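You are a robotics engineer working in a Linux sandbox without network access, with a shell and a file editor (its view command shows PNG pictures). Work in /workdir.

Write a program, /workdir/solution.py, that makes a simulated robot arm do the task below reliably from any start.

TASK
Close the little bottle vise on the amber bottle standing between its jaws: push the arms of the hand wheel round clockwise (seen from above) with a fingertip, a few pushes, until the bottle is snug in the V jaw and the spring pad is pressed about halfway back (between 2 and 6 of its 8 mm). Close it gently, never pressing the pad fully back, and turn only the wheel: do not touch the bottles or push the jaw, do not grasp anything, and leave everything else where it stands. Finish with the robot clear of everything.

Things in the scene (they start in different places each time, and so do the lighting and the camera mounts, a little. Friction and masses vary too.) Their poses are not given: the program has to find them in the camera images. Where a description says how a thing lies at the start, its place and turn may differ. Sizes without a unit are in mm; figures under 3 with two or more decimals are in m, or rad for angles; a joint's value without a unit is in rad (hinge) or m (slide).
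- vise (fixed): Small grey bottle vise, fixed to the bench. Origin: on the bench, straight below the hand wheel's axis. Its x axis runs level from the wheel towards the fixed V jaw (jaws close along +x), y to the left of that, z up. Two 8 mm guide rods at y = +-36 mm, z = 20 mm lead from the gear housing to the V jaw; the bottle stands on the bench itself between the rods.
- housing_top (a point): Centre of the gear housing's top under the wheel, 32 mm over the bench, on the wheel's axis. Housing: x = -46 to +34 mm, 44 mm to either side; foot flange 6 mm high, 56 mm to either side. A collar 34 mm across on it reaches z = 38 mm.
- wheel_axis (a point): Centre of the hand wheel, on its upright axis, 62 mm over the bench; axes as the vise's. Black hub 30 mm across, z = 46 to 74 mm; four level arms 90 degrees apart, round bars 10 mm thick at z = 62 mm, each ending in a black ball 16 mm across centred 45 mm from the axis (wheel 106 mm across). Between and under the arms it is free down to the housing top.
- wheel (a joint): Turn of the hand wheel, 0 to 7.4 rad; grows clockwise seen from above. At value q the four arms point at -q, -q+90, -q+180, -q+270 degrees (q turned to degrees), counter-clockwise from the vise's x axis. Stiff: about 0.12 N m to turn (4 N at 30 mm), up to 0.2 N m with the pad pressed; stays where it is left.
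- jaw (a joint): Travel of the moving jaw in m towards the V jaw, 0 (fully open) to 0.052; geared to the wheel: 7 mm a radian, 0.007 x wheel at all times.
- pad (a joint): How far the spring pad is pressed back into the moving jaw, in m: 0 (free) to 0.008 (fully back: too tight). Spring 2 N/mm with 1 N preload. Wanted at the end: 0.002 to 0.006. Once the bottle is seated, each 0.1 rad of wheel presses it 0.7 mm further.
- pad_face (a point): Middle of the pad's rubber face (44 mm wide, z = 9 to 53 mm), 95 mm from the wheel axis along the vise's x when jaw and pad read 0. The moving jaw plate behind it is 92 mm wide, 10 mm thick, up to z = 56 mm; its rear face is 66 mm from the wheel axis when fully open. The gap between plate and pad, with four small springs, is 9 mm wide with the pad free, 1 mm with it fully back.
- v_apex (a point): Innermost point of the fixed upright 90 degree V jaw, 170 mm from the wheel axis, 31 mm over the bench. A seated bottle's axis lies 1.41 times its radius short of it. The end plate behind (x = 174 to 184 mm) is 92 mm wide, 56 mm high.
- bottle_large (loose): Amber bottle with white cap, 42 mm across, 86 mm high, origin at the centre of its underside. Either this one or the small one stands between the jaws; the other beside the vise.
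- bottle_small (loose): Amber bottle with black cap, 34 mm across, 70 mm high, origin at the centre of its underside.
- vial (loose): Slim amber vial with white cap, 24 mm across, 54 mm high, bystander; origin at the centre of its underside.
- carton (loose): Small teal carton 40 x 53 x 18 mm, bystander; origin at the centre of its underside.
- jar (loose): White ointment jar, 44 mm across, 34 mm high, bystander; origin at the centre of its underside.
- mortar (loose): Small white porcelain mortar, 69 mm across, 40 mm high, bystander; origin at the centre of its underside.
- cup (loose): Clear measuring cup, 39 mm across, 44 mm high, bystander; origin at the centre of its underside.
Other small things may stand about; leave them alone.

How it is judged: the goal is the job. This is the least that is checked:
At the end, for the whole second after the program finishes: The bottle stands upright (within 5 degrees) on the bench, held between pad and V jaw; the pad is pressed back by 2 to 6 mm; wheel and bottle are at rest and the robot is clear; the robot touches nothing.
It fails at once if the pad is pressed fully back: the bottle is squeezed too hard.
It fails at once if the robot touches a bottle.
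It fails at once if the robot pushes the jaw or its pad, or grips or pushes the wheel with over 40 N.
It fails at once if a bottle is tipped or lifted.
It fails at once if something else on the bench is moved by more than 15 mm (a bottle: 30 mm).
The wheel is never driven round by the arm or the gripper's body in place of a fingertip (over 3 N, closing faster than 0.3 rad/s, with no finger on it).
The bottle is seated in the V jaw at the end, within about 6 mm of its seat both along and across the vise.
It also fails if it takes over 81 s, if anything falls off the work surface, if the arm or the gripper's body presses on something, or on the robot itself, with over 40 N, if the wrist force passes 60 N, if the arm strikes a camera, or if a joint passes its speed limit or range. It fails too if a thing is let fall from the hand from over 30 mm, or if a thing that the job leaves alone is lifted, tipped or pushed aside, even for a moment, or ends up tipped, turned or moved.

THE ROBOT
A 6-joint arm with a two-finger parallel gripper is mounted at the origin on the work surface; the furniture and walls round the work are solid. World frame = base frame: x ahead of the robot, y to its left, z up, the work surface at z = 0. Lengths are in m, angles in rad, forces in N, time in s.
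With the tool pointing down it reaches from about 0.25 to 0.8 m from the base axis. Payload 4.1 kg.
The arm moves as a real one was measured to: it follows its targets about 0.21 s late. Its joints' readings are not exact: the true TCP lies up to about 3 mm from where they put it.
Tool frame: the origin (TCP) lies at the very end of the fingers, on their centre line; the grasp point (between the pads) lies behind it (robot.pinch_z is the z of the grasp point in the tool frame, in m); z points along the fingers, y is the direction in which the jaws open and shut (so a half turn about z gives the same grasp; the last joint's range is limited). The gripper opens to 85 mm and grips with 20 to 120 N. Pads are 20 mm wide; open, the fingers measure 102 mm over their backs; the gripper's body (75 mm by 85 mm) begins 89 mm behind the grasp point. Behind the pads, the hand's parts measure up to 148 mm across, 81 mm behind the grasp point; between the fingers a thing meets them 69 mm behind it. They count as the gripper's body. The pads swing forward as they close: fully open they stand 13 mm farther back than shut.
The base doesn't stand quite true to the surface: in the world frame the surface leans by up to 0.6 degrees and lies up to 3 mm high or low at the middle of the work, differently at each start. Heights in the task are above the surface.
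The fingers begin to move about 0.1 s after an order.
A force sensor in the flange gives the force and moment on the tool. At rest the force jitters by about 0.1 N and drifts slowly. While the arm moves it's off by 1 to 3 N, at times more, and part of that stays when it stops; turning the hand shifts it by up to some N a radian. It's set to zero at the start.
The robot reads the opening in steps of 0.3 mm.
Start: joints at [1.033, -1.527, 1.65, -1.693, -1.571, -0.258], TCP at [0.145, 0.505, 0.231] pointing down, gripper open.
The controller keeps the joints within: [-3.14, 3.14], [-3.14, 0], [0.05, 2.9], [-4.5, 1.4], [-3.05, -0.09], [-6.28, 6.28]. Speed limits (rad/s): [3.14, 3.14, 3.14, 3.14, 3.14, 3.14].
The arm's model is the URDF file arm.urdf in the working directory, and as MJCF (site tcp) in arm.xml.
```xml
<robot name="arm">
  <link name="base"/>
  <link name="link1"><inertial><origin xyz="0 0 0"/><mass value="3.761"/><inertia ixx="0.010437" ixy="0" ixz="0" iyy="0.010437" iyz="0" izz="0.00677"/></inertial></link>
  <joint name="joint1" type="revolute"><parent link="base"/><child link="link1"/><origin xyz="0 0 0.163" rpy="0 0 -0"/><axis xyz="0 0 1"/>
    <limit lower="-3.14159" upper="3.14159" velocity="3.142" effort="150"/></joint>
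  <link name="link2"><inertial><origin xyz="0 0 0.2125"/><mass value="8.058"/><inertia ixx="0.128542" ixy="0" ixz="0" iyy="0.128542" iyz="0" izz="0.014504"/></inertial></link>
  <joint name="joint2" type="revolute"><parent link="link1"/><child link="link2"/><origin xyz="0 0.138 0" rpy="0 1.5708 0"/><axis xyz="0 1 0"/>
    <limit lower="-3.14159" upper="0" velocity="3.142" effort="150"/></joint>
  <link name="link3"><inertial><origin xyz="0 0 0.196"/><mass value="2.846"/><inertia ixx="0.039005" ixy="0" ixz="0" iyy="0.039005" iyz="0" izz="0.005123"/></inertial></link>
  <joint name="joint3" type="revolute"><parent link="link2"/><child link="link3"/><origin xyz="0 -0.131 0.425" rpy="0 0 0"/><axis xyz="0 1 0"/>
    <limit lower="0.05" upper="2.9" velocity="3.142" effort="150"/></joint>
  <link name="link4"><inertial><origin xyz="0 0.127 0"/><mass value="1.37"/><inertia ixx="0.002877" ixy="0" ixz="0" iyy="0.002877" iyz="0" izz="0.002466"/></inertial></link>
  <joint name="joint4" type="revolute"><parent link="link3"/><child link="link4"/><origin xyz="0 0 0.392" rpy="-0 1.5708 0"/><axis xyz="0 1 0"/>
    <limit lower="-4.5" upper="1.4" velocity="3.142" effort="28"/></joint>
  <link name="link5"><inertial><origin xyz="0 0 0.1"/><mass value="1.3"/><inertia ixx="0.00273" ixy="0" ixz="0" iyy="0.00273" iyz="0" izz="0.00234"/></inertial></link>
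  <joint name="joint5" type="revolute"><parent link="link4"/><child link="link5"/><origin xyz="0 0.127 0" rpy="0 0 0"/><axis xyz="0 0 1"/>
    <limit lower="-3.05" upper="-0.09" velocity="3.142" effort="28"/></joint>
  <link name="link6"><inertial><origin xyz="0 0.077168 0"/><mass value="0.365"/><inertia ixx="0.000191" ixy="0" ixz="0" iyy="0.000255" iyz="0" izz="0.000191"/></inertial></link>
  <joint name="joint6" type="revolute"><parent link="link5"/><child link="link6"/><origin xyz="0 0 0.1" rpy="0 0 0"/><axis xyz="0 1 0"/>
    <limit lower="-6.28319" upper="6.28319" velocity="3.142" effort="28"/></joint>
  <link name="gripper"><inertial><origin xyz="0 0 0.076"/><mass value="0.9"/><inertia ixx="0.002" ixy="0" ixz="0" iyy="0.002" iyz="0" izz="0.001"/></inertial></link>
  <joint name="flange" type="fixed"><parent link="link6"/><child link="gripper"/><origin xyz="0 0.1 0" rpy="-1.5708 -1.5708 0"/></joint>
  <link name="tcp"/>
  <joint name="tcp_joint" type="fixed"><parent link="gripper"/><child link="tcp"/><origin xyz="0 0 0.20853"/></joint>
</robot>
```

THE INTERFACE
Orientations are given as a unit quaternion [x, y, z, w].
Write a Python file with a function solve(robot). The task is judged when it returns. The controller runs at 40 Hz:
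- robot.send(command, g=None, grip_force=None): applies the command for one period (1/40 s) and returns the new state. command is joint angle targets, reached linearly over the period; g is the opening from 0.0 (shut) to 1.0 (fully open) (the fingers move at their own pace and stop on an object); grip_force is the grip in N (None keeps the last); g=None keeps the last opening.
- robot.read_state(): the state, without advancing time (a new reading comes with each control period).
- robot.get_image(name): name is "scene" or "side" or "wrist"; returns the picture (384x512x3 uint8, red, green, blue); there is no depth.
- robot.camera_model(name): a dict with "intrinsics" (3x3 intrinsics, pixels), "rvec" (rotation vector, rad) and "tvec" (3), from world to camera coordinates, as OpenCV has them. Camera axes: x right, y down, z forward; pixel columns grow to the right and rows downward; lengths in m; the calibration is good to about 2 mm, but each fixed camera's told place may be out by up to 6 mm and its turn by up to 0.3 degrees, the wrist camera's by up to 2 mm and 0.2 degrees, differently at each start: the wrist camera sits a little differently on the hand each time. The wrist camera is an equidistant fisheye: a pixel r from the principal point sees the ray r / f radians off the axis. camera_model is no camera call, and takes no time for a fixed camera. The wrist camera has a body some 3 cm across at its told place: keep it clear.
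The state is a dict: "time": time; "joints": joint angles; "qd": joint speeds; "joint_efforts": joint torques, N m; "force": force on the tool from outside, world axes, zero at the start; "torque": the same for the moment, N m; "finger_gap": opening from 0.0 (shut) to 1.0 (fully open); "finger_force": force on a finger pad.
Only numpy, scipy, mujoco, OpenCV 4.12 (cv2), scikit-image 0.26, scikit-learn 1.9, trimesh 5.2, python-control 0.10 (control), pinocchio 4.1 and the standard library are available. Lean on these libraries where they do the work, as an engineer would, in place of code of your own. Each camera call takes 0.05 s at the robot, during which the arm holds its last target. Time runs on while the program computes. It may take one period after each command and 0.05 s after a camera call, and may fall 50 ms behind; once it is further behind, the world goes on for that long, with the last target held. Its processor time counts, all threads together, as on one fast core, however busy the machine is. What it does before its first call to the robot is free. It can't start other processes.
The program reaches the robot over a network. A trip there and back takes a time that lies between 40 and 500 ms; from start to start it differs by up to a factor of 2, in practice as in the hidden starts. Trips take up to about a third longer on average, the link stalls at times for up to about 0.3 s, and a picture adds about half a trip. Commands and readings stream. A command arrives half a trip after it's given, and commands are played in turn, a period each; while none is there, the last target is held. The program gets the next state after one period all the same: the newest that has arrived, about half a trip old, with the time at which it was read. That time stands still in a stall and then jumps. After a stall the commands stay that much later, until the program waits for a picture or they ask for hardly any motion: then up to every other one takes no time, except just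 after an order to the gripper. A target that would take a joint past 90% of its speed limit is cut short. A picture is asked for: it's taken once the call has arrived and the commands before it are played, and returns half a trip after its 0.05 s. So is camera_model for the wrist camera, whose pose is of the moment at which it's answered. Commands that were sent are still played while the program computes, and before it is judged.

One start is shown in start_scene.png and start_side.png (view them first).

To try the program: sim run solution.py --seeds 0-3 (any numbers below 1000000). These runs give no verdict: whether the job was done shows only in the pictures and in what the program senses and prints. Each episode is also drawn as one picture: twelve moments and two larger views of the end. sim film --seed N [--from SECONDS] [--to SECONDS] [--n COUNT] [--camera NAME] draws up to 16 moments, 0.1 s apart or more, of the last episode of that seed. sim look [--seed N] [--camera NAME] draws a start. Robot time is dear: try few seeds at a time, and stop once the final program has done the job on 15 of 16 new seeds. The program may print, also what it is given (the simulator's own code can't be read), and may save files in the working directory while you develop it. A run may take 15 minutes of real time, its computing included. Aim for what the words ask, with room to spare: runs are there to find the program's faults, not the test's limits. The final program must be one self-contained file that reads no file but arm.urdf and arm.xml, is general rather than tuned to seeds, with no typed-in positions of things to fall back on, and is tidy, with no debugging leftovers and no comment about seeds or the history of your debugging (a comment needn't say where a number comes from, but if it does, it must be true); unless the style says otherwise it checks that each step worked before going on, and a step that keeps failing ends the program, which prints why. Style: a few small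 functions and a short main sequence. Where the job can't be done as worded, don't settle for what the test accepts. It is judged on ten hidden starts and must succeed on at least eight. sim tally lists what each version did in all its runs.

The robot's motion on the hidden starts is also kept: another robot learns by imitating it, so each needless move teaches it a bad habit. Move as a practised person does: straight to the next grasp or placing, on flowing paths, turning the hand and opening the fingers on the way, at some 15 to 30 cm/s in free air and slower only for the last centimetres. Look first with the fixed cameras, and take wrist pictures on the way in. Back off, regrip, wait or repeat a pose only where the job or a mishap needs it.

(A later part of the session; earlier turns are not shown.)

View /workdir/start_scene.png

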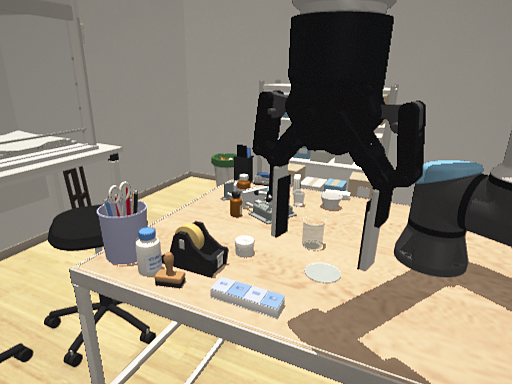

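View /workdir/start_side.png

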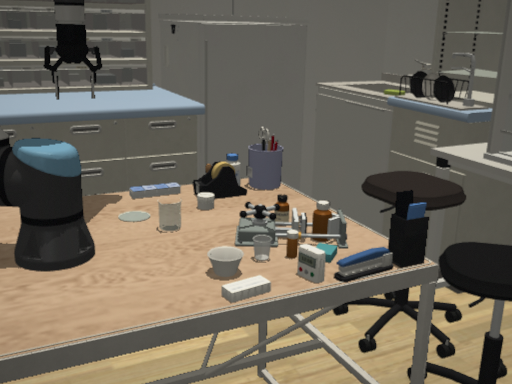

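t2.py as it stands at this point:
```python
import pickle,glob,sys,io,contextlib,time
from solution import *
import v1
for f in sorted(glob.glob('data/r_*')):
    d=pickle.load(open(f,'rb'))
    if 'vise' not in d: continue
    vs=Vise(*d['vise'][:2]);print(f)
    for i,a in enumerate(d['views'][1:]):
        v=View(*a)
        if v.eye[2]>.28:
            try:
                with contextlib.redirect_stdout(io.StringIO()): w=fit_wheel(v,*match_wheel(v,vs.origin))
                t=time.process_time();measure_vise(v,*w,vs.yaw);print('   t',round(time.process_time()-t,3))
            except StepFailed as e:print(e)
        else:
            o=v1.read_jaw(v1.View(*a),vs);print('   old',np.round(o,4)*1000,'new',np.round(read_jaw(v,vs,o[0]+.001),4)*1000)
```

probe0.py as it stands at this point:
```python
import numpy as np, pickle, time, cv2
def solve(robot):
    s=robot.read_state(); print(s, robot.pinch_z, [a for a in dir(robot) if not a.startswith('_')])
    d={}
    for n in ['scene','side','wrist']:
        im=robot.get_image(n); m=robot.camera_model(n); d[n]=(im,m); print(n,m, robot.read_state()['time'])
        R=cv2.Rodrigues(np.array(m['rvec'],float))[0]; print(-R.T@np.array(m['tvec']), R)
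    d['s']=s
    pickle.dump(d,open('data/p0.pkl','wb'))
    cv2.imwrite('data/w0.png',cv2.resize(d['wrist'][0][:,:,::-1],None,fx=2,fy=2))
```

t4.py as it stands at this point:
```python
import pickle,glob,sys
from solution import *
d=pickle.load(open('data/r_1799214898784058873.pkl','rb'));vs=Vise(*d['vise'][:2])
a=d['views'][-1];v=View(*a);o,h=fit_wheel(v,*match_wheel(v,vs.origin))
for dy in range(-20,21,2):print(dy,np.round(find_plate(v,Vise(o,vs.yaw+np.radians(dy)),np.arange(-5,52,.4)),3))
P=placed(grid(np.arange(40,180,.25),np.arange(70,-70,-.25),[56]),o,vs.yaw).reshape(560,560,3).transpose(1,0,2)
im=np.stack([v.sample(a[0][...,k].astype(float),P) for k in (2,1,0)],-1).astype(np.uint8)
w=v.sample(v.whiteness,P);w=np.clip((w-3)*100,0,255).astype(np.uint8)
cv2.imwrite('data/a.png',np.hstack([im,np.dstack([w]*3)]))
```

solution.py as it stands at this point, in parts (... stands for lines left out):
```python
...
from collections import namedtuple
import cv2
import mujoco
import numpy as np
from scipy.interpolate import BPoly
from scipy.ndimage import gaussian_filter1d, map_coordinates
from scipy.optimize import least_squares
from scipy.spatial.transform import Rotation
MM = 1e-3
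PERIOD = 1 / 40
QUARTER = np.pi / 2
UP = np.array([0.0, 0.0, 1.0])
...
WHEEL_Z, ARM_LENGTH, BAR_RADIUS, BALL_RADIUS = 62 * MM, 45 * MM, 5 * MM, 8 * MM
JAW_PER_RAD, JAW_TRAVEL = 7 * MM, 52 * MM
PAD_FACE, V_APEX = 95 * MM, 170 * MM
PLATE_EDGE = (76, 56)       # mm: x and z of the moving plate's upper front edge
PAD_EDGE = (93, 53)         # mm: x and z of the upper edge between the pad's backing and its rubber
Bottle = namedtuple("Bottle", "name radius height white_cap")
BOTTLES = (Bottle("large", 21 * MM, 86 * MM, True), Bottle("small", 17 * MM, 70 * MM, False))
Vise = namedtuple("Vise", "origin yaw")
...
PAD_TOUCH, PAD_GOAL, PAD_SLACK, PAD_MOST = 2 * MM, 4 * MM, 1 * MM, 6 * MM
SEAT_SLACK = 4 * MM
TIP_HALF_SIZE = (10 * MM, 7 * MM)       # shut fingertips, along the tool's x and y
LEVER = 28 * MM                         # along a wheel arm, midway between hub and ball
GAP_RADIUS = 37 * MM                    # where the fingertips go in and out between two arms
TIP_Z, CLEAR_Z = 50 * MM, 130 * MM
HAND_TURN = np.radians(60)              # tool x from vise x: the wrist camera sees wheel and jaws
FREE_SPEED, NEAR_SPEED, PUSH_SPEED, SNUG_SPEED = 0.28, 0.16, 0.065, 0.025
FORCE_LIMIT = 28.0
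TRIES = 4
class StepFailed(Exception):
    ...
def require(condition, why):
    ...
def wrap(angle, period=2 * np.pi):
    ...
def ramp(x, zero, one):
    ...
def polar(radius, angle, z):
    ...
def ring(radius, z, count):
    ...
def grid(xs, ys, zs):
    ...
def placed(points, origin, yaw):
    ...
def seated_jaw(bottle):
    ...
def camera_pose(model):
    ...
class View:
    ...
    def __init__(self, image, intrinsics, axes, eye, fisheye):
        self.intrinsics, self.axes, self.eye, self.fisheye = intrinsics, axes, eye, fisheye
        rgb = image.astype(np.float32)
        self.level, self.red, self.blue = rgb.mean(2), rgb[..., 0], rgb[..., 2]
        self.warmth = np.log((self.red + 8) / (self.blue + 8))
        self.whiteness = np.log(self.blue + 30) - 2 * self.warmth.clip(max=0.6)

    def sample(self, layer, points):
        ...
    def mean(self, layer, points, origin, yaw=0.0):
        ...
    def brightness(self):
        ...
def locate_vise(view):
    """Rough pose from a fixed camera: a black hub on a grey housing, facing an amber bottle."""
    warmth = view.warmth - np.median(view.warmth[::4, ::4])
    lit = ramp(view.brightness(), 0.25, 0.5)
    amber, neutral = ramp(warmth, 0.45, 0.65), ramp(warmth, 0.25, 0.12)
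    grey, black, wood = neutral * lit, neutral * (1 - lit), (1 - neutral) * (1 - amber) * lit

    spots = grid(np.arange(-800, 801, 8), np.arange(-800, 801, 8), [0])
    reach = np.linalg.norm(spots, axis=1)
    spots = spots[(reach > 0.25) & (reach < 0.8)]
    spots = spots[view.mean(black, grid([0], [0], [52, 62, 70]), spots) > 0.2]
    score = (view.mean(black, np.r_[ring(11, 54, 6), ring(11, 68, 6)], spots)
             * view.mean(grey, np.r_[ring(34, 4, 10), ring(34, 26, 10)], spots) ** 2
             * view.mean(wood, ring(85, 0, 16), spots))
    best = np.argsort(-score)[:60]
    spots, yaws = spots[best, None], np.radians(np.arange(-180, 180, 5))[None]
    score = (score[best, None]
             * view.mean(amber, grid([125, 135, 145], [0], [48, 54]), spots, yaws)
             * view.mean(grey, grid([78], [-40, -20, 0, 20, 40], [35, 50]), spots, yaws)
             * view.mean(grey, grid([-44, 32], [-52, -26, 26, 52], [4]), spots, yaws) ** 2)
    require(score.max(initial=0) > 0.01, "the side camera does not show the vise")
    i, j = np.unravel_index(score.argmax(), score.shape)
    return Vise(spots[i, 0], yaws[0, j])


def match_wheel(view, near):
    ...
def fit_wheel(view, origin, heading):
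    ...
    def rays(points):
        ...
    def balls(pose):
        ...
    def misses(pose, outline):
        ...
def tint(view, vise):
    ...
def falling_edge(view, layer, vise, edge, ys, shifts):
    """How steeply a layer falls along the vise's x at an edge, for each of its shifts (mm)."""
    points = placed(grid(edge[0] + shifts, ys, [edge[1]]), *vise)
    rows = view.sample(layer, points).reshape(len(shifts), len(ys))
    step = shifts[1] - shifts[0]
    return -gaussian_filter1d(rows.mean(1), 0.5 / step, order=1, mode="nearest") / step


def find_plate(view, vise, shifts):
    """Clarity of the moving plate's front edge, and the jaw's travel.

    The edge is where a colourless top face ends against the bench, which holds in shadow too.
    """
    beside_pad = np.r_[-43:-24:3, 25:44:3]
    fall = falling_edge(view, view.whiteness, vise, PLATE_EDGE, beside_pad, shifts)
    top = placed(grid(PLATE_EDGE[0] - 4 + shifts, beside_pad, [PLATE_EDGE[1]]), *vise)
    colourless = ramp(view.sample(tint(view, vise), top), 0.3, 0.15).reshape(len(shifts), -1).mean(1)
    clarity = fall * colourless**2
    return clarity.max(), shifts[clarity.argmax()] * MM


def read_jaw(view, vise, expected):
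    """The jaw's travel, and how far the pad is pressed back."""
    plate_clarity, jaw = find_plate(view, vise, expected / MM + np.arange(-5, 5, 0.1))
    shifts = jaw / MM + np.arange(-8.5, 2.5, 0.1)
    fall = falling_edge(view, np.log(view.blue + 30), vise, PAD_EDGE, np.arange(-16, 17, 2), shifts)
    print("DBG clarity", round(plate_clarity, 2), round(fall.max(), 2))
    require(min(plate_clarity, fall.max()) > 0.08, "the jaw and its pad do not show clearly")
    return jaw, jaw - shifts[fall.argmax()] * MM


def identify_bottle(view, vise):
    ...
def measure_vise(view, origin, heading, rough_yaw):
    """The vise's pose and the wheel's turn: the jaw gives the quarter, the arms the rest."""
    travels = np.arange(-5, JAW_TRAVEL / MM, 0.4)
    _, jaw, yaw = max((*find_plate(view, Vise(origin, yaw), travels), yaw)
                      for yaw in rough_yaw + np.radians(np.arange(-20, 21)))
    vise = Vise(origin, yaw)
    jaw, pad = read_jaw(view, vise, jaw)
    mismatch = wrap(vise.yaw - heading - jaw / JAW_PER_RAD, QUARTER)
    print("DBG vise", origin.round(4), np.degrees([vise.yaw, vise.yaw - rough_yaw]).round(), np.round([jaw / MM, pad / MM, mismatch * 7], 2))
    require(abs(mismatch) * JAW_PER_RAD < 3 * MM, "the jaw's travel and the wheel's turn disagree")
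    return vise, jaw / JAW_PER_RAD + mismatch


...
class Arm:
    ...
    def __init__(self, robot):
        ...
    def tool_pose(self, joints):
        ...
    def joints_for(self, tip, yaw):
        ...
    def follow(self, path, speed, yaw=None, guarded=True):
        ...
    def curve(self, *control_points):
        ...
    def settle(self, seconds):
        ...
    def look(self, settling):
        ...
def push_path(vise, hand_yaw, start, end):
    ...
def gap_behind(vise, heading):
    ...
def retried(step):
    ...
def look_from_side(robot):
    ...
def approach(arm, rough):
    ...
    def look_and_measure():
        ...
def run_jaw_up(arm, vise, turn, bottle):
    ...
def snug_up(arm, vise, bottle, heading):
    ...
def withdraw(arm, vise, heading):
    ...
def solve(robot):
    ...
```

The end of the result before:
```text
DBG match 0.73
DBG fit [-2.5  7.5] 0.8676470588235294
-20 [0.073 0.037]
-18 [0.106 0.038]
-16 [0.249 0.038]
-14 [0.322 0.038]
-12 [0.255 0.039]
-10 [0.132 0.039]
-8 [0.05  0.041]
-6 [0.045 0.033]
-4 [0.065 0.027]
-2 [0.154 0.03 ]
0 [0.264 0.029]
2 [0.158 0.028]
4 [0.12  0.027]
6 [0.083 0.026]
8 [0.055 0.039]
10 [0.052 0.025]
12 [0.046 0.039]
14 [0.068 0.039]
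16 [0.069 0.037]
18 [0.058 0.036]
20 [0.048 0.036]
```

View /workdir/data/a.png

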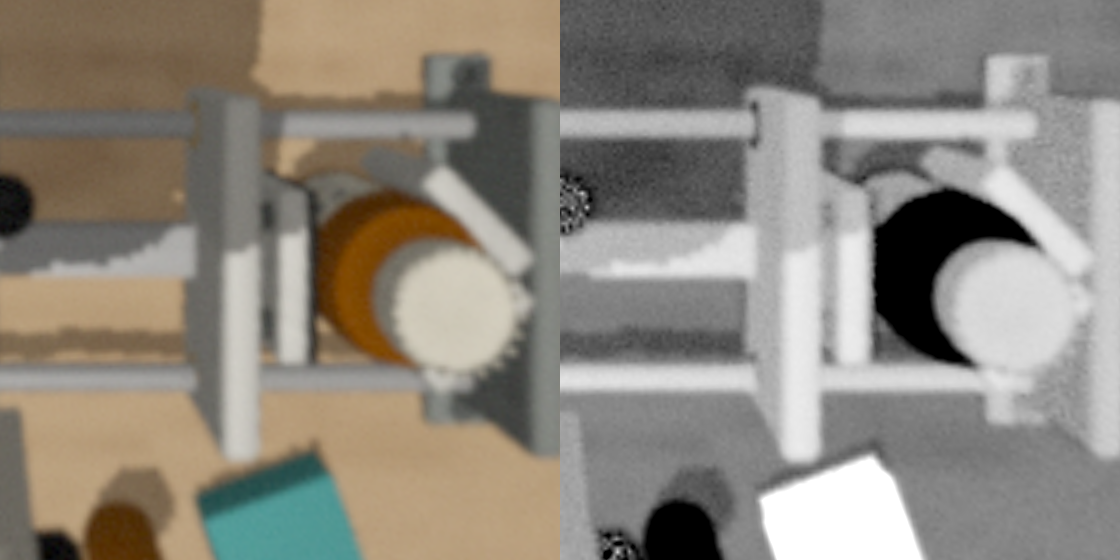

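```bash
cd /workdir; python - <<'E'
s=open('solution.py').read()
def sub(a,b,new):
    global s
    i=s.index(a);j=s.index(b,i);s=s[:i]+new+s[j:]
def rep(a,b):
    global s
    assert a in s,a
    s=s.replace(a,b)
rep("        self.whiteness = np.log(self.blue + 30) - 2 * self.warmth.clip(max=0.6)\n","")
sub("def find_plate","    shifts = jaw / MM",'''def find_plate(view, origin, yaws, shifts):
    """Clarity of the moving plate's front edge, the jaw's travel and the vise's yaw, at their best.

    On both sides of the pad a colourless top face ends against the bench, in light or in shadow.
    """
    colour = abs(tint(view, Vise(origin, yaws[0])))
    whiteness = np.log(view.blue + 30) - 2 * colour.clip(max=0.5)
    colourless = ramp(colour, 0.3, 0.15)
    found = []
    for yaw in yaws:
        clarity = 1.0
        for ys in (np.arange(-43, -24, 3), np.arange(25, 44, 3)):
            top = placed(grid(PLATE_EDGE[0] - 4 + shifts, ys, [PLATE_EDGE[1]]), origin, yaw)
            fall = falling_edge(view, whiteness, Vise(origin, yaw), PLATE_EDGE, ys, shifts)
            clarity *= np.sqrt(fall.clip(0)) * view.sample(colourless, top).reshape(-1, len(ys)).mean(1)
        found.append((clarity.max(), shifts[clarity.argmax()] * MM, yaw))
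    return max(found)


def read_jaw(view, vise, expected):
    """The jaw's travel, and how far the pad is pressed back."""
    shifts = expected / MM + np.arange(-5, 5, 0.1)
    plate_clarity, jaw, _ = find_plate(view, vise.origin, [vise.yaw], shifts)
''')
sub("    travels =","    vise = Vise(origin, yaw)",'''    yaws = rough_yaw + np.radians(np.arange(-20, 21))
    _, jaw, yaw = find_plate(view, origin, yaws, np.arange(-5, JAW_TRAVEL / MM, 0.4))
''')
rep("fall.max()) > 0.08","fall.max()) > 0.06")
open('solution.py','w').write(s)
E
python t2.py | grep -v '  t '; cat solution.py tail.py > dev.py; sim run dev.py --seeds 3,11,13,14
```

```text
data/r_1799214785269378651.pkl
DBG clarity 0.32 0.29
DBG vise [ 0.4497 -0.0301 -0.0024] [16.  1.] [1.7  0.1  1.01]
DBG clarity 0.23 0.29
DBG vise [ 0.4494 -0.03   -0.0028] [16.  1.] [2.   0.2  0.71]
DBG clarity 0.51 0.32
DBG vise [ 0.4505 -0.0281 -0.0022] [15.  0.] [1.9 0.4 0.7]
DBG clarity 0.33 0.29
DBG vise [ 0.4499 -0.0295 -0.0016] [15.  0.] [1.5  0.2  1.08]
data/r_1799214789726045296.pkl
DBG clarity 0.53 0.41
DBG vise [0.4436 0.0151 0.0013] [6. 0.] [6.3  0.3  0.57]
DBG clarity 0.29 0.49
   old [23.6 -0.1] new [23.1  0. ]
DBG clarity 0.3 0.53
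   old [27.2  2.5] new [26.9  2.9]
DBG clarity 0.3 0.51
   old [28.4  3.6] new [28.3  4.1]
data/r_1799214897421675807.pkl
DBG clarity 0.2 0.34
DBG vise [ 0.4752 -0.1018 -0.004 ] [9. 0.] [ 0.2  -0.6   0.59]
DBG clarity 0.26 0.48
   old [24.6 -0.4] new [24.4  0. ]
DBG clarity 0.24 0.46
   old [28.6  3.1] new [28.2  3.3]
DBG clarity 0.17 0.41
DBG vise [ 0.4738 -0.099  -0.0046] [9. 0.] [29.5   3.5   0.24]
data/r_1799214898334748768.pkl
DBG clarity 0.21 0.25
DBG vise [ 0.45   -0.0317 -0.0027] [15.  0.] [1.5  0.1  1.08]
DBG clarity 0.29 0.36
   old [34.2  0.6] new [34.1  1.3]
DBG clarity 0.28 0.36
   old [37.4  3.6] new [37.1  4. ]
DBG clarity 0.23 0.29
DBG vise [ 0.4483 -0.029  -0.0028] [15.  0.] [38.4   4.1   0.88]
data/r_1799214898784058873.pkl
DBG clarity 0.26 0.33
DBG vise [ 0.4379 -0.0387 -0.002 ] [1. 0.] [3.5  0.1  0.82]
DBG clarity 0.27 0.52
   old [25.2  0.3] new [25.2  0.9]
DBG clarity 0.35 0.5
   old [28.8  3.5] new [28.6  3.9]
DBG clarity 0.26 0.41
DBG vise [ 0.4376 -0.0363 -0.0025] [1. 0.] [29.1  3.8  0.7]
data/r_1799214899294999327.pkl
DBG clarity 0.26 0.35
DBG vise [ 0.4241 -0.0391 -0.0038] [-17.   0.] [ 4.6  -0.1   0.41]
DBG clarity 0.29 0.5
   old [34.2  0.5] new [34.   0.9]
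DBG clarity 0.29 0.53
   old [37.4  3.3] new [37.3  3.7]
DBG clarity 0.28 0.43
DBG vise [ 0.4237 -0.036  -0.0048] [-17.   0.] [39.3   3.8  -0.14]
data/r_1799214910926528524.pkl
DBG clarity 0.24 0.37
DBG vise [4.276e-01 2.100e-03 1.000e-04] [-3.  0.] [ 2.5  -0.4   0.46]
DBG clarity 0.31 0.52
   old [34.  -0.1] new [34.2  0.4]
DBG clarity 0.34 0.55
   old [38.   3.5] new [38.1  4. ]
DBG clarity 0.28 0.44
DBG vise [ 4.266e-01  5.200e-03 -1.000e-04] [-3.  0.] [39.1   3.7   0.35]
data/r_1799214912223770871.pkl
DBG clarity 0.25 0.38
DBG vise [ 0.451   0.0551 -0.0056] [-39.   0.] [ 0.5  -0.5   0.78]
DBG clarity 0.2 0.49
   old [23.  -0.4] new [22.4 -0.4]
DBG clarity 0.34 0.5
   old [27.8  3.1] new [27.9  3.6]
DBG clarity 0.28 0.43
DBG vise [ 0.451   0.058  -0.0066] [-39.   0.] [29.7   3.7   0.13]
seed 3: ran (12.22 s, 0.23 s of it while the program computed)
  peaks (forces smoothed over 0.04 s; joint_speed as a share of its limit): {'wrist_N': 9.72, 'joint_speed': 0.27}
  printed:
    DBG match 0.62
    DBG fit [-4.5  7.5] 1.0
    DBG clarity 0.23 0.36
    DBG vise [ 0.4743 -0.101  -0.0045] [ 9. -1.] [ 0.6  -0.2   0.18]
    DBG bottle [0.667 0.002]
    DBG clarity 0.49 0.52
    jaw 25.2 mm, pad 0.6 mm, -0.3 mm from the seat
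    DBG clarity 0.39 0.52
    jaw 28.2 mm, pad 3.3 mm, -0.6 mm from the seat
    the large bottle is snug in the vise
    CHECK rough err [-10. -19.   5.]
    DBG match 0.5
    DBG fit [-3.4  7.4] 0.8382352941176471
    DBG clarity 0.51 0.42
    DBG vise [ 0.4734 -0.0989 -0.0034] [9. 0.] [28.8   3.4   0.78]
    CHECK pad implied by wheel angle (large, small) [np.float64(5.3), np.float64(-4.4)]
    data/r_1799215163949760517.pkl
seed 11: ran (12.11 s, 0.23 s of it while the program computed)
  peaks (forces smoothed over 0.04 s; joint_speed as a share of its limit): {'wrist_N': 10.0, 'joint_speed': 0.24}
  printed:
    DBG match 0.77
    DBG fit [-5.7  7.4] 1.0
    DBG clarity 0.29 0.35
    DBG vise [ 0.4488  0.0568 -0.0057] [-39.  -9.] [1.   0.2  0.29]
    DBG bottle [0.664 0.007]
    DBG clarity 0.4 0.54
    jaw 25.1 mm, pad 0.9 mm, 0.1 mm from the seat
    DBG clarity 0.37 0.56
    jaw 27.9 mm, pad 3.5 mm, -0.1 mm from the seat
    the large bottle is snug in the vise
    CHECK rough err [-1.  7.  6.]
    DBG match 0.6
    DBG fit [-6.7  7.3] 0.7941176470588235
    DBG clarity 0.58 0.45
    DBG vise [ 0.4493  0.0587 -0.0067] [-39.   0.] [29.3   3.3   0.13]
    CHECK pad implied by wheel angle (large, small) [np.float64(5.1), np.float64(-4.5)]
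    data/r_1799215166291073602.pkl
seed 13: ran (11.77 s, 0.16 s of it while the program computed)
  peaks (forces smoothed over 0.04 s; joint_speed as a share of its limit): {'wrist_N': 9.28, 'joint_speed': 0.27}
  printed:
    DBG match 0.83
    DBG fit [-0.8  7.5] 1.0
    DBG clarity 0.28 0.34
    DBG vise [ 0.4376 -0.0376 -0.0008] [-32.  -2.] [0.1  0.3  0.52]
    DBG bottle [0.685 0.003]
    DBG clarity 0.44 0.48
    jaw 24.6 mm, pad 0.8 mm, 0.5 mm from the seat
    DBG clarity 0.35 0.47
    jaw 27.4 mm, pad 3.5 mm, 0.4 mm from the seat
    the large bottle is snug in the vise
    CHECK rough err [-6.  6.  1.]
    DBG match 0.56
    DBG fit [-1.   7.5] 0.8235294117647058
    DBG clarity 0.55 0.39
    DBG vise [ 0.4384 -0.0358 -0.001 ] [-32.   0.] [28.5   3.5   0.73]
    CHECK pad implied by wheel angle (large, small) [np.float64(4.9), np.float64(-4.7)]
    data/r_1799215165912102772.pkl
seed 14: ran (12.01 s, 0.17 s of it while the program computed)
  peaks (forces smoothed over 0.04 s; joint_speed as a share of its limit): {'wrist_N': 10.07, 'joint_speed': 0.25}
  printed:
    DBG match 0.78
    DBG fit [-3.2  7.8] 0.9852941176470589
    DBG clarity 0.22 0.23
    DBG vise [ 0.434   0.0454 -0.0032] [ 7. -3.] [ 5.4   0.5  -0.07]
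    DBG bottle [0.018 0.699]
    DBG clarity 0.26 0.34
    jaw 35.3 mm, pad 1.4 mm, 0.1 mm from the seat
    DBG clarity 0.23 0.34
    jaw 37.6 mm, pad 3.5 mm, -0.1 mm from the seat
    the small bottle is snug in the vise
    CHECK rough err [-10.  -5.   3.]
    DBG match 0.51
    DBG fit [-2.4  7.5] 0.8970588235294118
    DBG clarity 0.46 0.25
    DBG vise [ 0.4332  0.0476 -0.0024] [8. 1.] [38.1   3.9   0.82]
    CHECK pad implied by wheel angle (large, small) [np.float64(14.6), np.float64(5.0)]
    data/r_1799215166041493162.pkl
seed 3 drawn, picture: /workdir/pics/film_19_3.png
seed 11 drawn, picture: /workdir/pics/film_19_11.png
seed 13 drawn, picture: /workdir/pics/film_19_13.png
seed 14 drawn, picture: /workdir/pics/film_19_14.png
4 run
```

```bash
cd /workdir; for s in $(seq 100 147); do sim look --seed $s --camera side; done | awk '{print $2}' > data/looks.txt; cat > t5.py <<'E'
import pickle,glob,re
src=open('solution.py').read().replace("return Vise(spots[i, 0], yaws[0, j])","return Vise(spots[i, 0], yaws[0, j]),score.max(),score[np.linalg.norm(spots[:,0]-spots[i,0],axis=1)>.05].max(initial=0)")
exec(src)
m=pickle.load(open('data/p0.pkl','rb'))['side'][1];ims=[];sc=[]
for f in open('data/looks.txt').read().split():
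    b=cv2.imread(f);v=View(b[...,::-1],m['intrinsics'],*camera_pose(m),False);r,s,s2=locate_vise(v);sc.append((round(float(s),2),round(float(s2),2)))
    uv=cv2.projectPoints(placed(grid([0,135],[0],[62]),*r),m['rvec'],m['tvec'],m['intrinsics'],None)[0][:,0].round().astype(int)
    cv2.line(b,tuple(map(int,uv[0])),tuple(map(int,uv[1])),(0,255,0));cv2.circle(b,tuple(map(int,uv[0])),2,(0,0,255),-1)
    ims.append(b[150:280,190:400])
print(sc)
cv2.imwrite('data/a.png',np.vstack([np.hstack(ims[i:i+7]+[ims[0]*0]*(7-len(ims[i:i+7]))) for i in range(0,48,7)]))
E
python t5.py
```

View /workdir/data/a.png

```text
[(0.23, 0.06), (0.3, 0.01), (0.2, 0.12), (0.11, 0.02), (0.36, 0.05), (0.38, 0.03), (0.19, 0.08), (0.36, 0.06), (0.29, 0.09), (0.16, 0.01), (0.36, 0.06), (0.25, 0.01), (0.42, 0.1), (0.18, 0.02), (0.22, 0.04), (0.35, 0.1), (0.34, 0.03), (0.29, 0.07), (0.38, 0.08), (0.21, 0.03), (0.09, 0.03), (0.31, 0.0), (0.28, 0.06), (0.36, 0.04), (0.47, 0.03), (0.3, 0.1), (0.43, 0.02), (0.49, 0.06), (0.21, 0.05), (0.23, 0.06), (0.3, 0.08), (0.41, 0.07), (0.31, 0.04), (0.21, 0.05), (0.37, 0.14), (0.2, 0.03), (0.03, 0.02), (0.15, 0.01), (0.16, 0.04), (0.26, 0.0), (0.31, 0.0), (0.28, 0.05), (0.34, 0.0), (0.31, 0.11), (0.31, 0.09), (0.08, 0.02), (0.28, 0.0), (0.2, 0.04)]
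```

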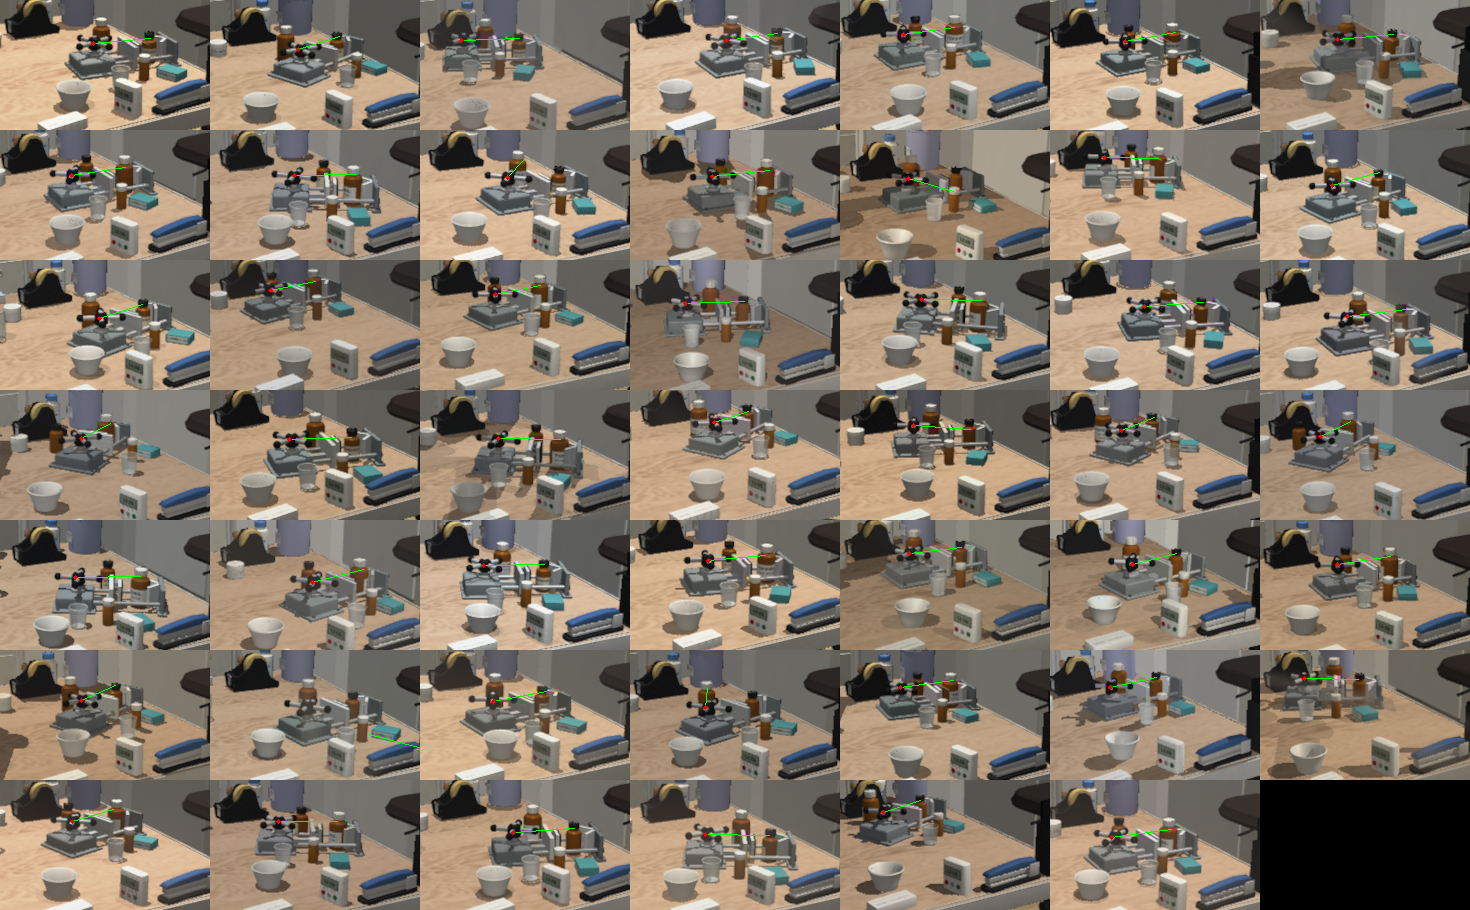

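```bash
cd /workdir; for s in $(seq 148 199); do sim look --seed $s --camera side; done | awk '{print $2}' >> data/looks.txt; cat > t6.py <<'E'
import pickle,glob,re,itertools
from solution import *
m=pickle.load(open('data/p0.pkl','rb'))['side'][1]
T=[]
for f in open('data/looks.txt').read().split():
    b=cv2.imread(f);view=View(b[...,::-1],m['intrinsics'],*camera_pose(m),False)
    warmth = view.warmth - np.median(view.warmth[::4, ::4])
    darkest = cv2.blur(cv2.erode(cv2.blur(view.level,(3,3)), np.ones((61, 61))), (31, 31))
    lit = ramp((view.level-darkest)/np.maximum(cv2.blur(view.level,(81,81))-darkest,30), 0.15, 0.4)
    amber, neutral = ramp(warmth, 0.4, 0.6), ramp(warmth, 0.25, 0.12)*ramp(warmth,-.45,-.3)
    grey, black, wood = neutral * lit, ramp(warmth,.4,.25) * (1 - lit), ramp(warmth,.12,.25) * ramp(warmth,.65,.45) * lit
    spots = grid(np.arange(-800, 801, 8), np.arange(-800, 801, 8), [0])
    reach = np.linalg.norm(spots, axis=1)
    spots = spots[(reach > 0.25) & (reach < 0.8)]
    spots = spots[view.mean(black, grid([0], [0], [52, 62, 70]), spots) > 0.1]
    score = (view.mean(black, np.r_[ring(11, 54, 6), ring(11, 68, 6)], spots)
             * view.mean(grey, np.r_[ring(34, 4, 10), ring(34, 26, 10)], spots) ** 2
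             * view.mean(wood, ring(85, 0, 16), spots))
    best = np.argsort(-score)[:60]
    spots, yaws = spots[best, None], np.radians(np.arange(-180, 180, 5))[None]
    M=lambda l,p:view.mean(l,p,spots,yaws)
    terms=dict(base=score[best,None]+0*yaws,
      amber=M(amber, grid([125, 135, 145], [0], [48, 54])),
      plate=M(grey, grid([76], [-40, -20, 0, 20, 40], [15,35, 50])),
      flange=M(grey, grid([-44, 32], [-52, -26, 26, 52], [4])),
      end=M(grey, grid([178], [-42, -28, 28, 42], [5,25, 50])),
      rods=M(grey, grid(np.arange(45,175,16), [-36,36], [20])),
      out=M(wood, np.r_[grid([-58],[-60,-30,0,30,60],[0]),grid([-40,-10,20],[-70,70],[0])]),
      housing=M(grey,grid([-42,-6,30],[-40,0,40],[28])),
      cap=M(neutral,grid([128,136],[0],[66,80])),
      )
    T.append((spots[:,0],terms,b))
pickle.dump(T,open('data/T.pkl','wb'))
E
python t6.py; cat > t7.py <<'E'
import pickle,numpy as np
T=pickle.load(open('data/T.pkl','rb'));Y=np.arange(-180,180,5)
def ev(w):
    r=[]
    for sp,t,_ in T:
        s=np.prod([t[k]**e for k,e in w.items()],0)
        ok=(abs(sp[:,0]-.45)<.12)&(abs(sp[:,1])<.25)
        g=np.where(ok[:,None]&((Y>=-45)&(Y<=40))[None],s,0);i,j=np.unravel_index(g.argmax(),g.shape)
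        bad=(np.linalg.norm(sp-sp[i],axis=1)>.05)[:,None]|(abs(Y-Y[j])>20)[None]
        r.append((g.max()/(s[bad].max()+1e-12),g.max()))
    r=np.array(r);o=np.argsort(r[:,0])[:7];print(w,[(int(i),round(float(r[i,0]),2)) for i in o],r[:,1].min().round(4))
b=dict(base=1,amber=1,plate=1,flange=2)
ev(b)
for k in ['plate','end','rods','out','housing','cap','base']: ev({**b,k:b.get(k,0)+2})
ev({**b,'plate':2,'end':2,'rods':1})
ev({**b,'plate':3,'end':3,'rods':2,'out':1,'base':2})
ev({**b,'plate':3,'end':2,'flange':3,'base':2})
E
python t7.py
```

```text
{'base': 1, 'amber': 1, 'plate': 1, 'flange': 2} [(36, 0.0), (96, 0.46), (11, 0.47), (92, 0.67), (59, 0.68), (9, 0.9), (38, 0.91)] 0.0
{'base': 1, 'amber': 1, 'plate': 3, 'flange': 2} [(36, 0.0), (96, 0.52), (11, 0.59), (83, 0.79), (59, 0.85), (9, 0.93), (92, 1.01)] 0.0
{'base': 1, 'amber': 1, 'plate': 1, 'flange': 2, 'end': 2} [(36, 0.0), (83, 0.9), (92, 1.03), (59, 1.17), (48, 1.43), (2, 1.59), (72, 1.63)] 0.0
{'base': 1, 'amber': 1, 'plate': 1, 'flange': 2, 'rods': 2} [(36, 0.0), (92, 0.74), (96, 0.81), (9, 0.96), (83, 1.0), (19, 1.02), (11, 1.02)] 0.0
{'base': 1, 'amber': 1, 'plate': 1, 'flange': 2, 'out': 2} [(36, 0.0), (38, 0.55), (96, 0.62), (11, 0.65), (57, 0.79), (35, 0.8), (37, 0.83)] 0.0
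{'base': 1, 'amber': 1, 'plate': 1, 'flange': 2, 'housing': 2} [(36, 0.0), (11, 0.53), (96, 0.61), (38, 0.62), (92, 0.64), (9, 0.92), (35, 0.95)] 0.0
{'base': 1, 'amber': 1, 'plate': 1, 'flange': 2, 'cap': 2} [(36, 0.0), (98, 0.34), (96, 0.56), (11, 0.66), (92, 0.67), (97, 0.72), (90, 0.81)] 0.0
{'base': 3, 'amber': 1, 'plate': 1, 'flange': 2} [(36, 0.0), (96, 0.39), (11, 0.47), (59, 0.68), (38, 0.76), (92, 0.79), (20, 0.95)] 0.0
{'base': 1, 'amber': 1, 'plate': 2, 'flange': 2, 'end': 2, 'rods': 1} [(36, 0.0), (83, 1.19), (48, 1.36), (15, 1.56), (92, 1.59), (2, 2.0), (59, 2.03)] 0.0
{'base': 2, 'amber': 1, 'plate': 3, 'flange': 2, 'end': 3, 'rods': 2, 'out': 1} [(36, 0.0), (15, 1.3), (83, 1.39), (48, 1.57), (2, 1.79), (92, 2.99), (98, 3.43)] 0.0
{'base': 2, 'amber': 1, 'plate': 3, 'flange': 3, 'end': 2} [(36, 0.0), (83, 1.1), (59, 1.56), (92, 1.73), (12, 1.9), (61, 2.15), (2, 2.24)] 0.0
```

```bash
cd /workdir; python - <<'E'
import cv2,numpy as np,pickle
T=pickle.load(open('data/T.pkl','rb'));Y=np.radians(np.arange(-180,180,5))
from solution import *
m=pickle.load(open('data/p0.pkl','rb'))['side'][1]
w={'base': 2, 'amber': 1, 'plate': 3, 'flange': 2, 'end': 3, 'rods': 2, 'out': 1}
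ims=[]
for k in [36,15,83,48,2,92]:
    sp,t,b=T[k];s=np.prod([t[k]**e for k,e in w.items()],0);i,j=np.unravel_index(s.argmax(),s.shape)
    uv=(cv2.projectPoints(placed(grid([0,135],[0],[62]),sp[i],Y[j]),m['rvec'],m['tvec'],m['intrinsics'],None)[0][:,0]-[190,150])*4
    c=cv2.resize(b[150:270,190:390],None,fx=4,fy=4,interpolation=cv2.INTER_CUBIC);uv=uv.astype(int)
    cv2.line(c,tuple(map(int,uv[0])),tuple(map(int,uv[1])),(0,255,0));ims.append(c)
    print(k,sp[i],np.degrees(Y[j]),{a:round(float(v[i,j]),2) for a,v in t.items()})
cv2.imwrite('data/a.png',np.vstack([np.hstack(ims[i:i+2]) for i in (0,2,4)]))
b=T[36][2];print(b[195:225:2,280:296:2].mean(2).astype(int))
E
```

View /workdir/data/a.png

```text
36 [ 0.496 -0.448  0.   ] 115.0 {'base': 0.23, 'amber': 0.12, 'plate': 0.43, 'flange': 0.88, 'end': 0.93, 'rods': 0.6, 'out': 0.45, 'housing': 0.77, 'cap': 0.0}
15 [0.464 0.104 0.   ] 20.0 {'base': 0.31, 'amber': 0.33, 'plate': 0.95, 'flange': 0.9, 'end': 0.84, 'rods': 0.96, 'out': 0.64, 'housing': 1.0, 'cap': 1.0}
83 [ 0.424 -0.088  0.   ] -10.0 {'base': 0.21, 'amber': 0.31, 'plate': 1.0, 'flange': 0.71, 'end': 0.92, 'rods': 0.88, 'out': 0.6, 'housing': 0.9, 'cap': 1.0}
48 [0.448 0.12  0.   ] 0.0 {'base': 0.37, 'amber': 0.99, 'plate': 0.94, 'flange': 0.95, 'end': 0.69, 'rods': 0.98, 'out': 0.49, 'housing': 0.99, 'cap': 0.5}
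2 [0.392 0.048 0.   ] -25.0 {'base': 0.37, 'amber': 0.77, 'plate': 0.87, 'flange': 0.88, 'end': 0.92, 'rods': 0.78, 'out': 0.62, 'housing': 0.92, 'cap': 0.97}
92 [ 0.432 -0.008  0.   ] -5.0 {'base': 0.33, 'amber': 0.58, 'plate': 1.0, 'flange': 0.77, 'end': 0.98, 'rods': 0.86, 'out': 0.73, 'housing': 0.98, 'cap': 1.0}
[[ 63  69  72  73  74  71  68  64]
 [ 64  69  72  74  73  70  62  54]
 [119  80  70 105 105  72 120  86]
 [120  77  60 108 122  70 121 109]
 [125  55  60  65  64  61  56  58]
 [ 90  55  70  65  62  60  60 126]
 [ 72  97 160 123  61  60  64 133]
 [ 61 134 138  93  61  60  63  86]
 [ 54  55  77  62  61  60  57  61]
 [ 48  53  56  61  61  61  72 103]
 [ 45  57  82  89  84  88 100 138]
 [115  92  89 100  97  85  84 117]
 [ 84  98  89  98  92 135 127  98]
 [ 99  92  95 102 103 104 103  90]
 [103  71  84 119 127 127 128 127]]
```

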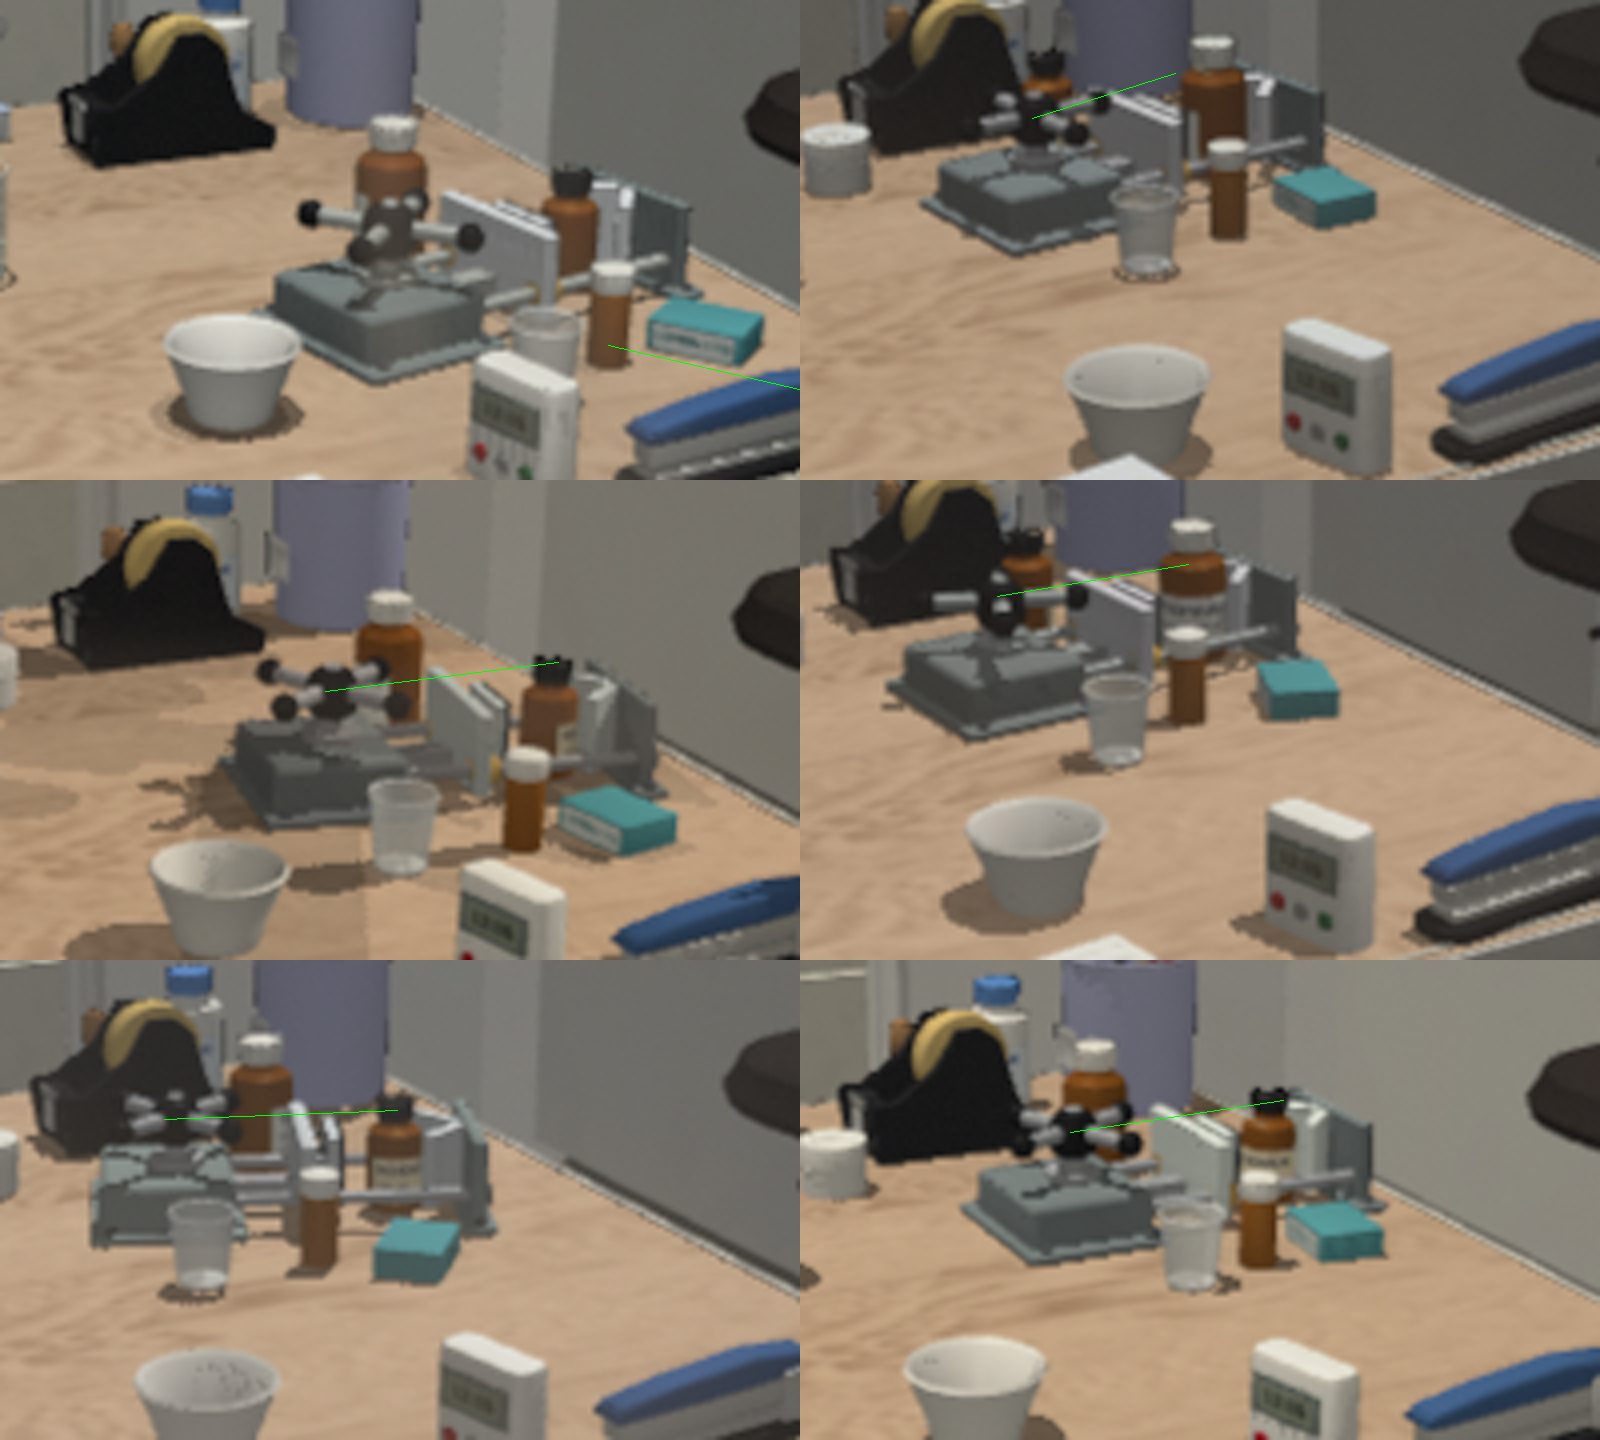

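```bash
cd /workdir; python - <<'E'
s=open('t6.py').read()
i=s.index("    darkest");j=s.index("    amber, neutral")
s=s[:i]+"    shade=view.level/cv2.blur(view.level,(81,81))\n    lit=ramp(shade,.3,.55)\n"+s[j:]
s=s.replace("ramp(warmth,.4,.25) * (1 - lit)","ramp(warmth,.4,.25) * ramp(shade,.8,.4)")
open('t6.py','w').write(s)
s=open('t7.py').read()
s=s[:s.index("b=dict")]+"""
b={'base': 2, 'amber': 2, 'plate': 3, 'flange': 2, 'end': 3, 'rods': 2, 'out': 1}
ev(b)
for k,e in [('amber',1),('out',0),('base',1),('rods',0),('rods',3),('plate',4),('flange',3)]: ev({**b,k:e})
ev({'base': 2, 'amber': 1, 'plate': 3, 'flange': 3, 'end': 3, 'rods': 3})
"""
open('t7.py','w').write(s)
E
python t6.py; python t7.py
```

```text
{'base': 2, 'amber': 2, 'plate': 3, 'flange': 2, 'end': 3, 'rods': 2, 'out': 1} [(36, 0.0), (83, 0.55), (2, 1.07), (61, 1.81), (92, 1.94), (48, 2.41), (96, 2.76)] 0.0
{'base': 2, 'amber': 1, 'plate': 3, 'flange': 2, 'end': 3, 'rods': 2, 'out': 1} [(36, 0.0), (2, 1.14), (83, 1.52), (48, 2.43), (61, 2.59), (15, 2.88), (92, 3.21)] 0.0
{'base': 2, 'amber': 2, 'plate': 3, 'flange': 2, 'end': 3, 'rods': 2, 'out': 0} [(36, 0.0), (83, 0.87), (2, 1.53), (92, 1.71), (15, 1.99), (61, 2.33), (98, 2.73)] 0.0
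{'base': 1, 'amber': 2, 'plate': 3, 'flange': 2, 'end': 3, 'rods': 2, 'out': 1} [(36, 0.0), (83, 0.67), (92, 1.12), (2, 1.15), (48, 1.49), (15, 1.61), (61, 1.81)] 0.0
{'base': 2, 'amber': 2, 'plate': 3, 'flange': 2, 'end': 3, 'rods': 0, 'out': 1} [(36, 0.0), (83, 0.6), (2, 1.33), (92, 1.48), (59, 1.57), (61, 1.68), (80, 2.05)] 0.0
{'base': 2, 'amber': 2, 'plate': 3, 'flange': 2, 'end': 3, 'rods': 3, 'out': 1} [(36, 0.0), (83, 0.55), (2, 0.94), (92, 1.8), (61, 2.03), (48, 2.52), (96, 2.6)] 0.0
{'base': 2, 'amber': 2, 'plate': 4, 'flange': 2, 'end': 3, 'rods': 2, 'out': 1} [(36, 0.0), (83, 0.68), (2, 1.16), (61, 1.91), (92, 2.28), (48, 2.32), (15, 3.18)] 0.0
{'base': 2, 'amber': 2, 'plate': 3, 'flange': 3, 'end': 3, 'rods': 2, 'out': 1} [(36, 0.0), (83, 0.52), (2, 1.16), (92, 1.54), (61, 1.97), (48, 2.71), (15, 3.38)] 0.0
{'base': 2, 'amber': 1, 'plate': 3, 'flange': 3, 'end': 3, 'rods': 3} [(36, 0.0), (2, 1.51), (83, 1.97), (92, 2.12), (15, 2.13), (48, 3.33), (98, 3.69)] 0.0
```

```bash
cd /workdir; python - <<'E'
import cv2,numpy as np,pickle
from solution import *
T=pickle.load(open('data/T.pkl','rb'));m=pickle.load(open('data/p0.pkl','rb'))['side'][1]
sp,t,b=T[36];print(np.c_[sp[:,:2],t['base'][:,0]][::4].round(2))
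v=View(b[...,::-1],m['intrinsics'],*camera_pose(m),False)
w=v.warmth-np.median(v.warmth);sh=v.level/cv2.blur(v.level,(81,81))
np.set_printoptions(linewidth=200)
print(w[200:244:3,262:312:4].round(2));print(sh[200:244:3,262:312:4].round(2))
E
```

```text
[[ 0.51 -0.46  0.26]
 [ 0.51 -0.46  0.21]
 [ 0.1   0.38  0.19]
 [ 0.07  0.38  0.18]
 [ 0.11  0.39  0.18]
 [ 0.1   0.36  0.17]
 [ 0.52 -0.45  0.17]
 [ 0.09  0.35  0.17]
 [ 0.07  0.37  0.16]
 [ 0.1   0.35  0.16]
 [ 0.11  0.41  0.16]
 [ 0.12  0.4   0.16]
 [ 0.07  0.4   0.15]
 [ 0.02  0.4   0.15]
 [ 0.11  0.38  0.15]]
[[ 0.27  0.2   0.25  0.27  0.19  0.23  0.02  0.12 -0.01  0.26 -0.06 -0.07  0.08]
 [ 0.26 -0.09 -0.03 -0.03 -0.02  0.09  0.07  0.08  0.13  0.27 -0.05 -0.05 -0.05]
 [ 0.27  0.27  0.22  0.11  0.01  0.08  0.03  0.09 -0.02  0.   -0.05 -0.   -0.06]
 [ 0.27  0.26  0.27  0.28  0.21 -0.01  0.02  0.09  0.04  0.   -0.02  0.01  0.02]
 [ 0.27  0.27  0.28  0.28  0.08  0.12  0.12  0.11  0.37  0.2   0.26 -0.01 -0.05]
 [ 0.28  0.27  0.23 -0.1   0.03  0.1   0.04  0.03 -0.02  0.01  0.24 -0.05 -0.05]
 [-0.12 -0.11 -0.1  -0.09 -0.05  0.01  0.03  0.01 -0.03 -0.08 -0.05 -0.02 -0.02]
 [-0.12 -0.11 -0.1  -0.1  -0.09 -0.    0.02  0.01 -0.01 -0.03 -0.04 -0.05 -0.01]
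 [-0.11 -0.11 -0.11 -0.1  -0.07 -0.02 -0.06 -0.06 -0.06 -0.07 -0.08 -0.07 -0.01]
 [-0.1  -0.11 -0.1  -0.1  -0.07 -0.04 -0.06 -0.05 -0.05 -0.05 -0.04 -0.05 -0.03]
 [-0.09 -0.11 -0.1  -0.09 -0.07 -0.06 -0.04  0.02  0.01 -0.01 -0.03 -0.05  0.15]
 [-0.   -0.1  -0.11 -0.1  -0.04 -0.03  0.01  0.02  0.01  0.   -0.03 -0.05 -0.07]
 [-0.   -0.09 -0.11 -0.1  -0.04 -0.02  0.01  0.02  0.02  0.   -0.06 -0.09 -0.09]
 [-0.    0.29  0.17 -0.1  -0.08 -0.03  0.01 -0.01 -0.05 -0.06 -0.07 -0.03 -0.  ]
 [ 0.22  0.27  0.29  0.26 -0.07 -0.08 -0.01 -0.04  0.    0.17  0.27  0.26  0.  ]]
[[1.37 0.69 1.18 1.36 1.1  0.72 1.17 0.71 1.01 1.25 0.98 1.74 1.54]
 [1.43 0.18 1.19 1.44 1.37 0.46 0.54 0.51 0.49 1.34 0.95 0.97 0.98]
 [1.38 0.66 0.97 0.86 0.8  0.48 0.73 0.49 1.41 1.44 1.23 0.45 0.87]
 [1.33 1.34 1.33 1.28 0.81 1.1  0.76 0.49 0.71 0.81 0.93 0.34 0.38]
 [1.32 1.3  1.31 1.27 0.36 0.45 0.48 0.49 0.51 1.31 0.87 0.45 0.86]
 [1.25 1.23 0.98 1.04 0.44 0.46 0.72 0.72 1.14 0.9  0.71 0.92 0.94]
 [0.99 1.   0.92 0.69 0.62 0.85 0.72 0.89 0.85 1.06 0.94 1.34 1.29]
 [0.57 0.94 1.01 1.   1.01 0.73 0.81 0.83 0.73 0.73 0.6  0.75 0.76]
 [0.5  0.52 0.87 0.98 0.76 0.61 1.02 1.01 1.01 1.04 1.04 0.76 0.66]
 [0.47 0.48 0.5  0.67 0.62 0.75 1.   1.01 0.95 0.82 0.67 0.64 0.66]
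 [0.54 0.46 0.48 0.52 0.58 0.89 0.81 0.72 0.71 0.68 0.63 0.62 0.84]
 [1.42 0.61 0.45 0.49 0.52 0.64 0.66 0.7  0.69 0.66 0.62 0.6  0.73]
 [1.09 0.57 0.84 0.48 0.52 0.61 0.64 0.67 0.68 0.66 0.79 1.03 0.97]
 [1.19 1.13 0.67 0.76 0.6  0.6  0.64 0.77 0.99 1.   0.92 0.66 1.59]
 [0.9  1.13 1.13 0.9  0.67 0.93 0.7  0.92 0.73 0.89 1.25 1.24 1.16]]
```

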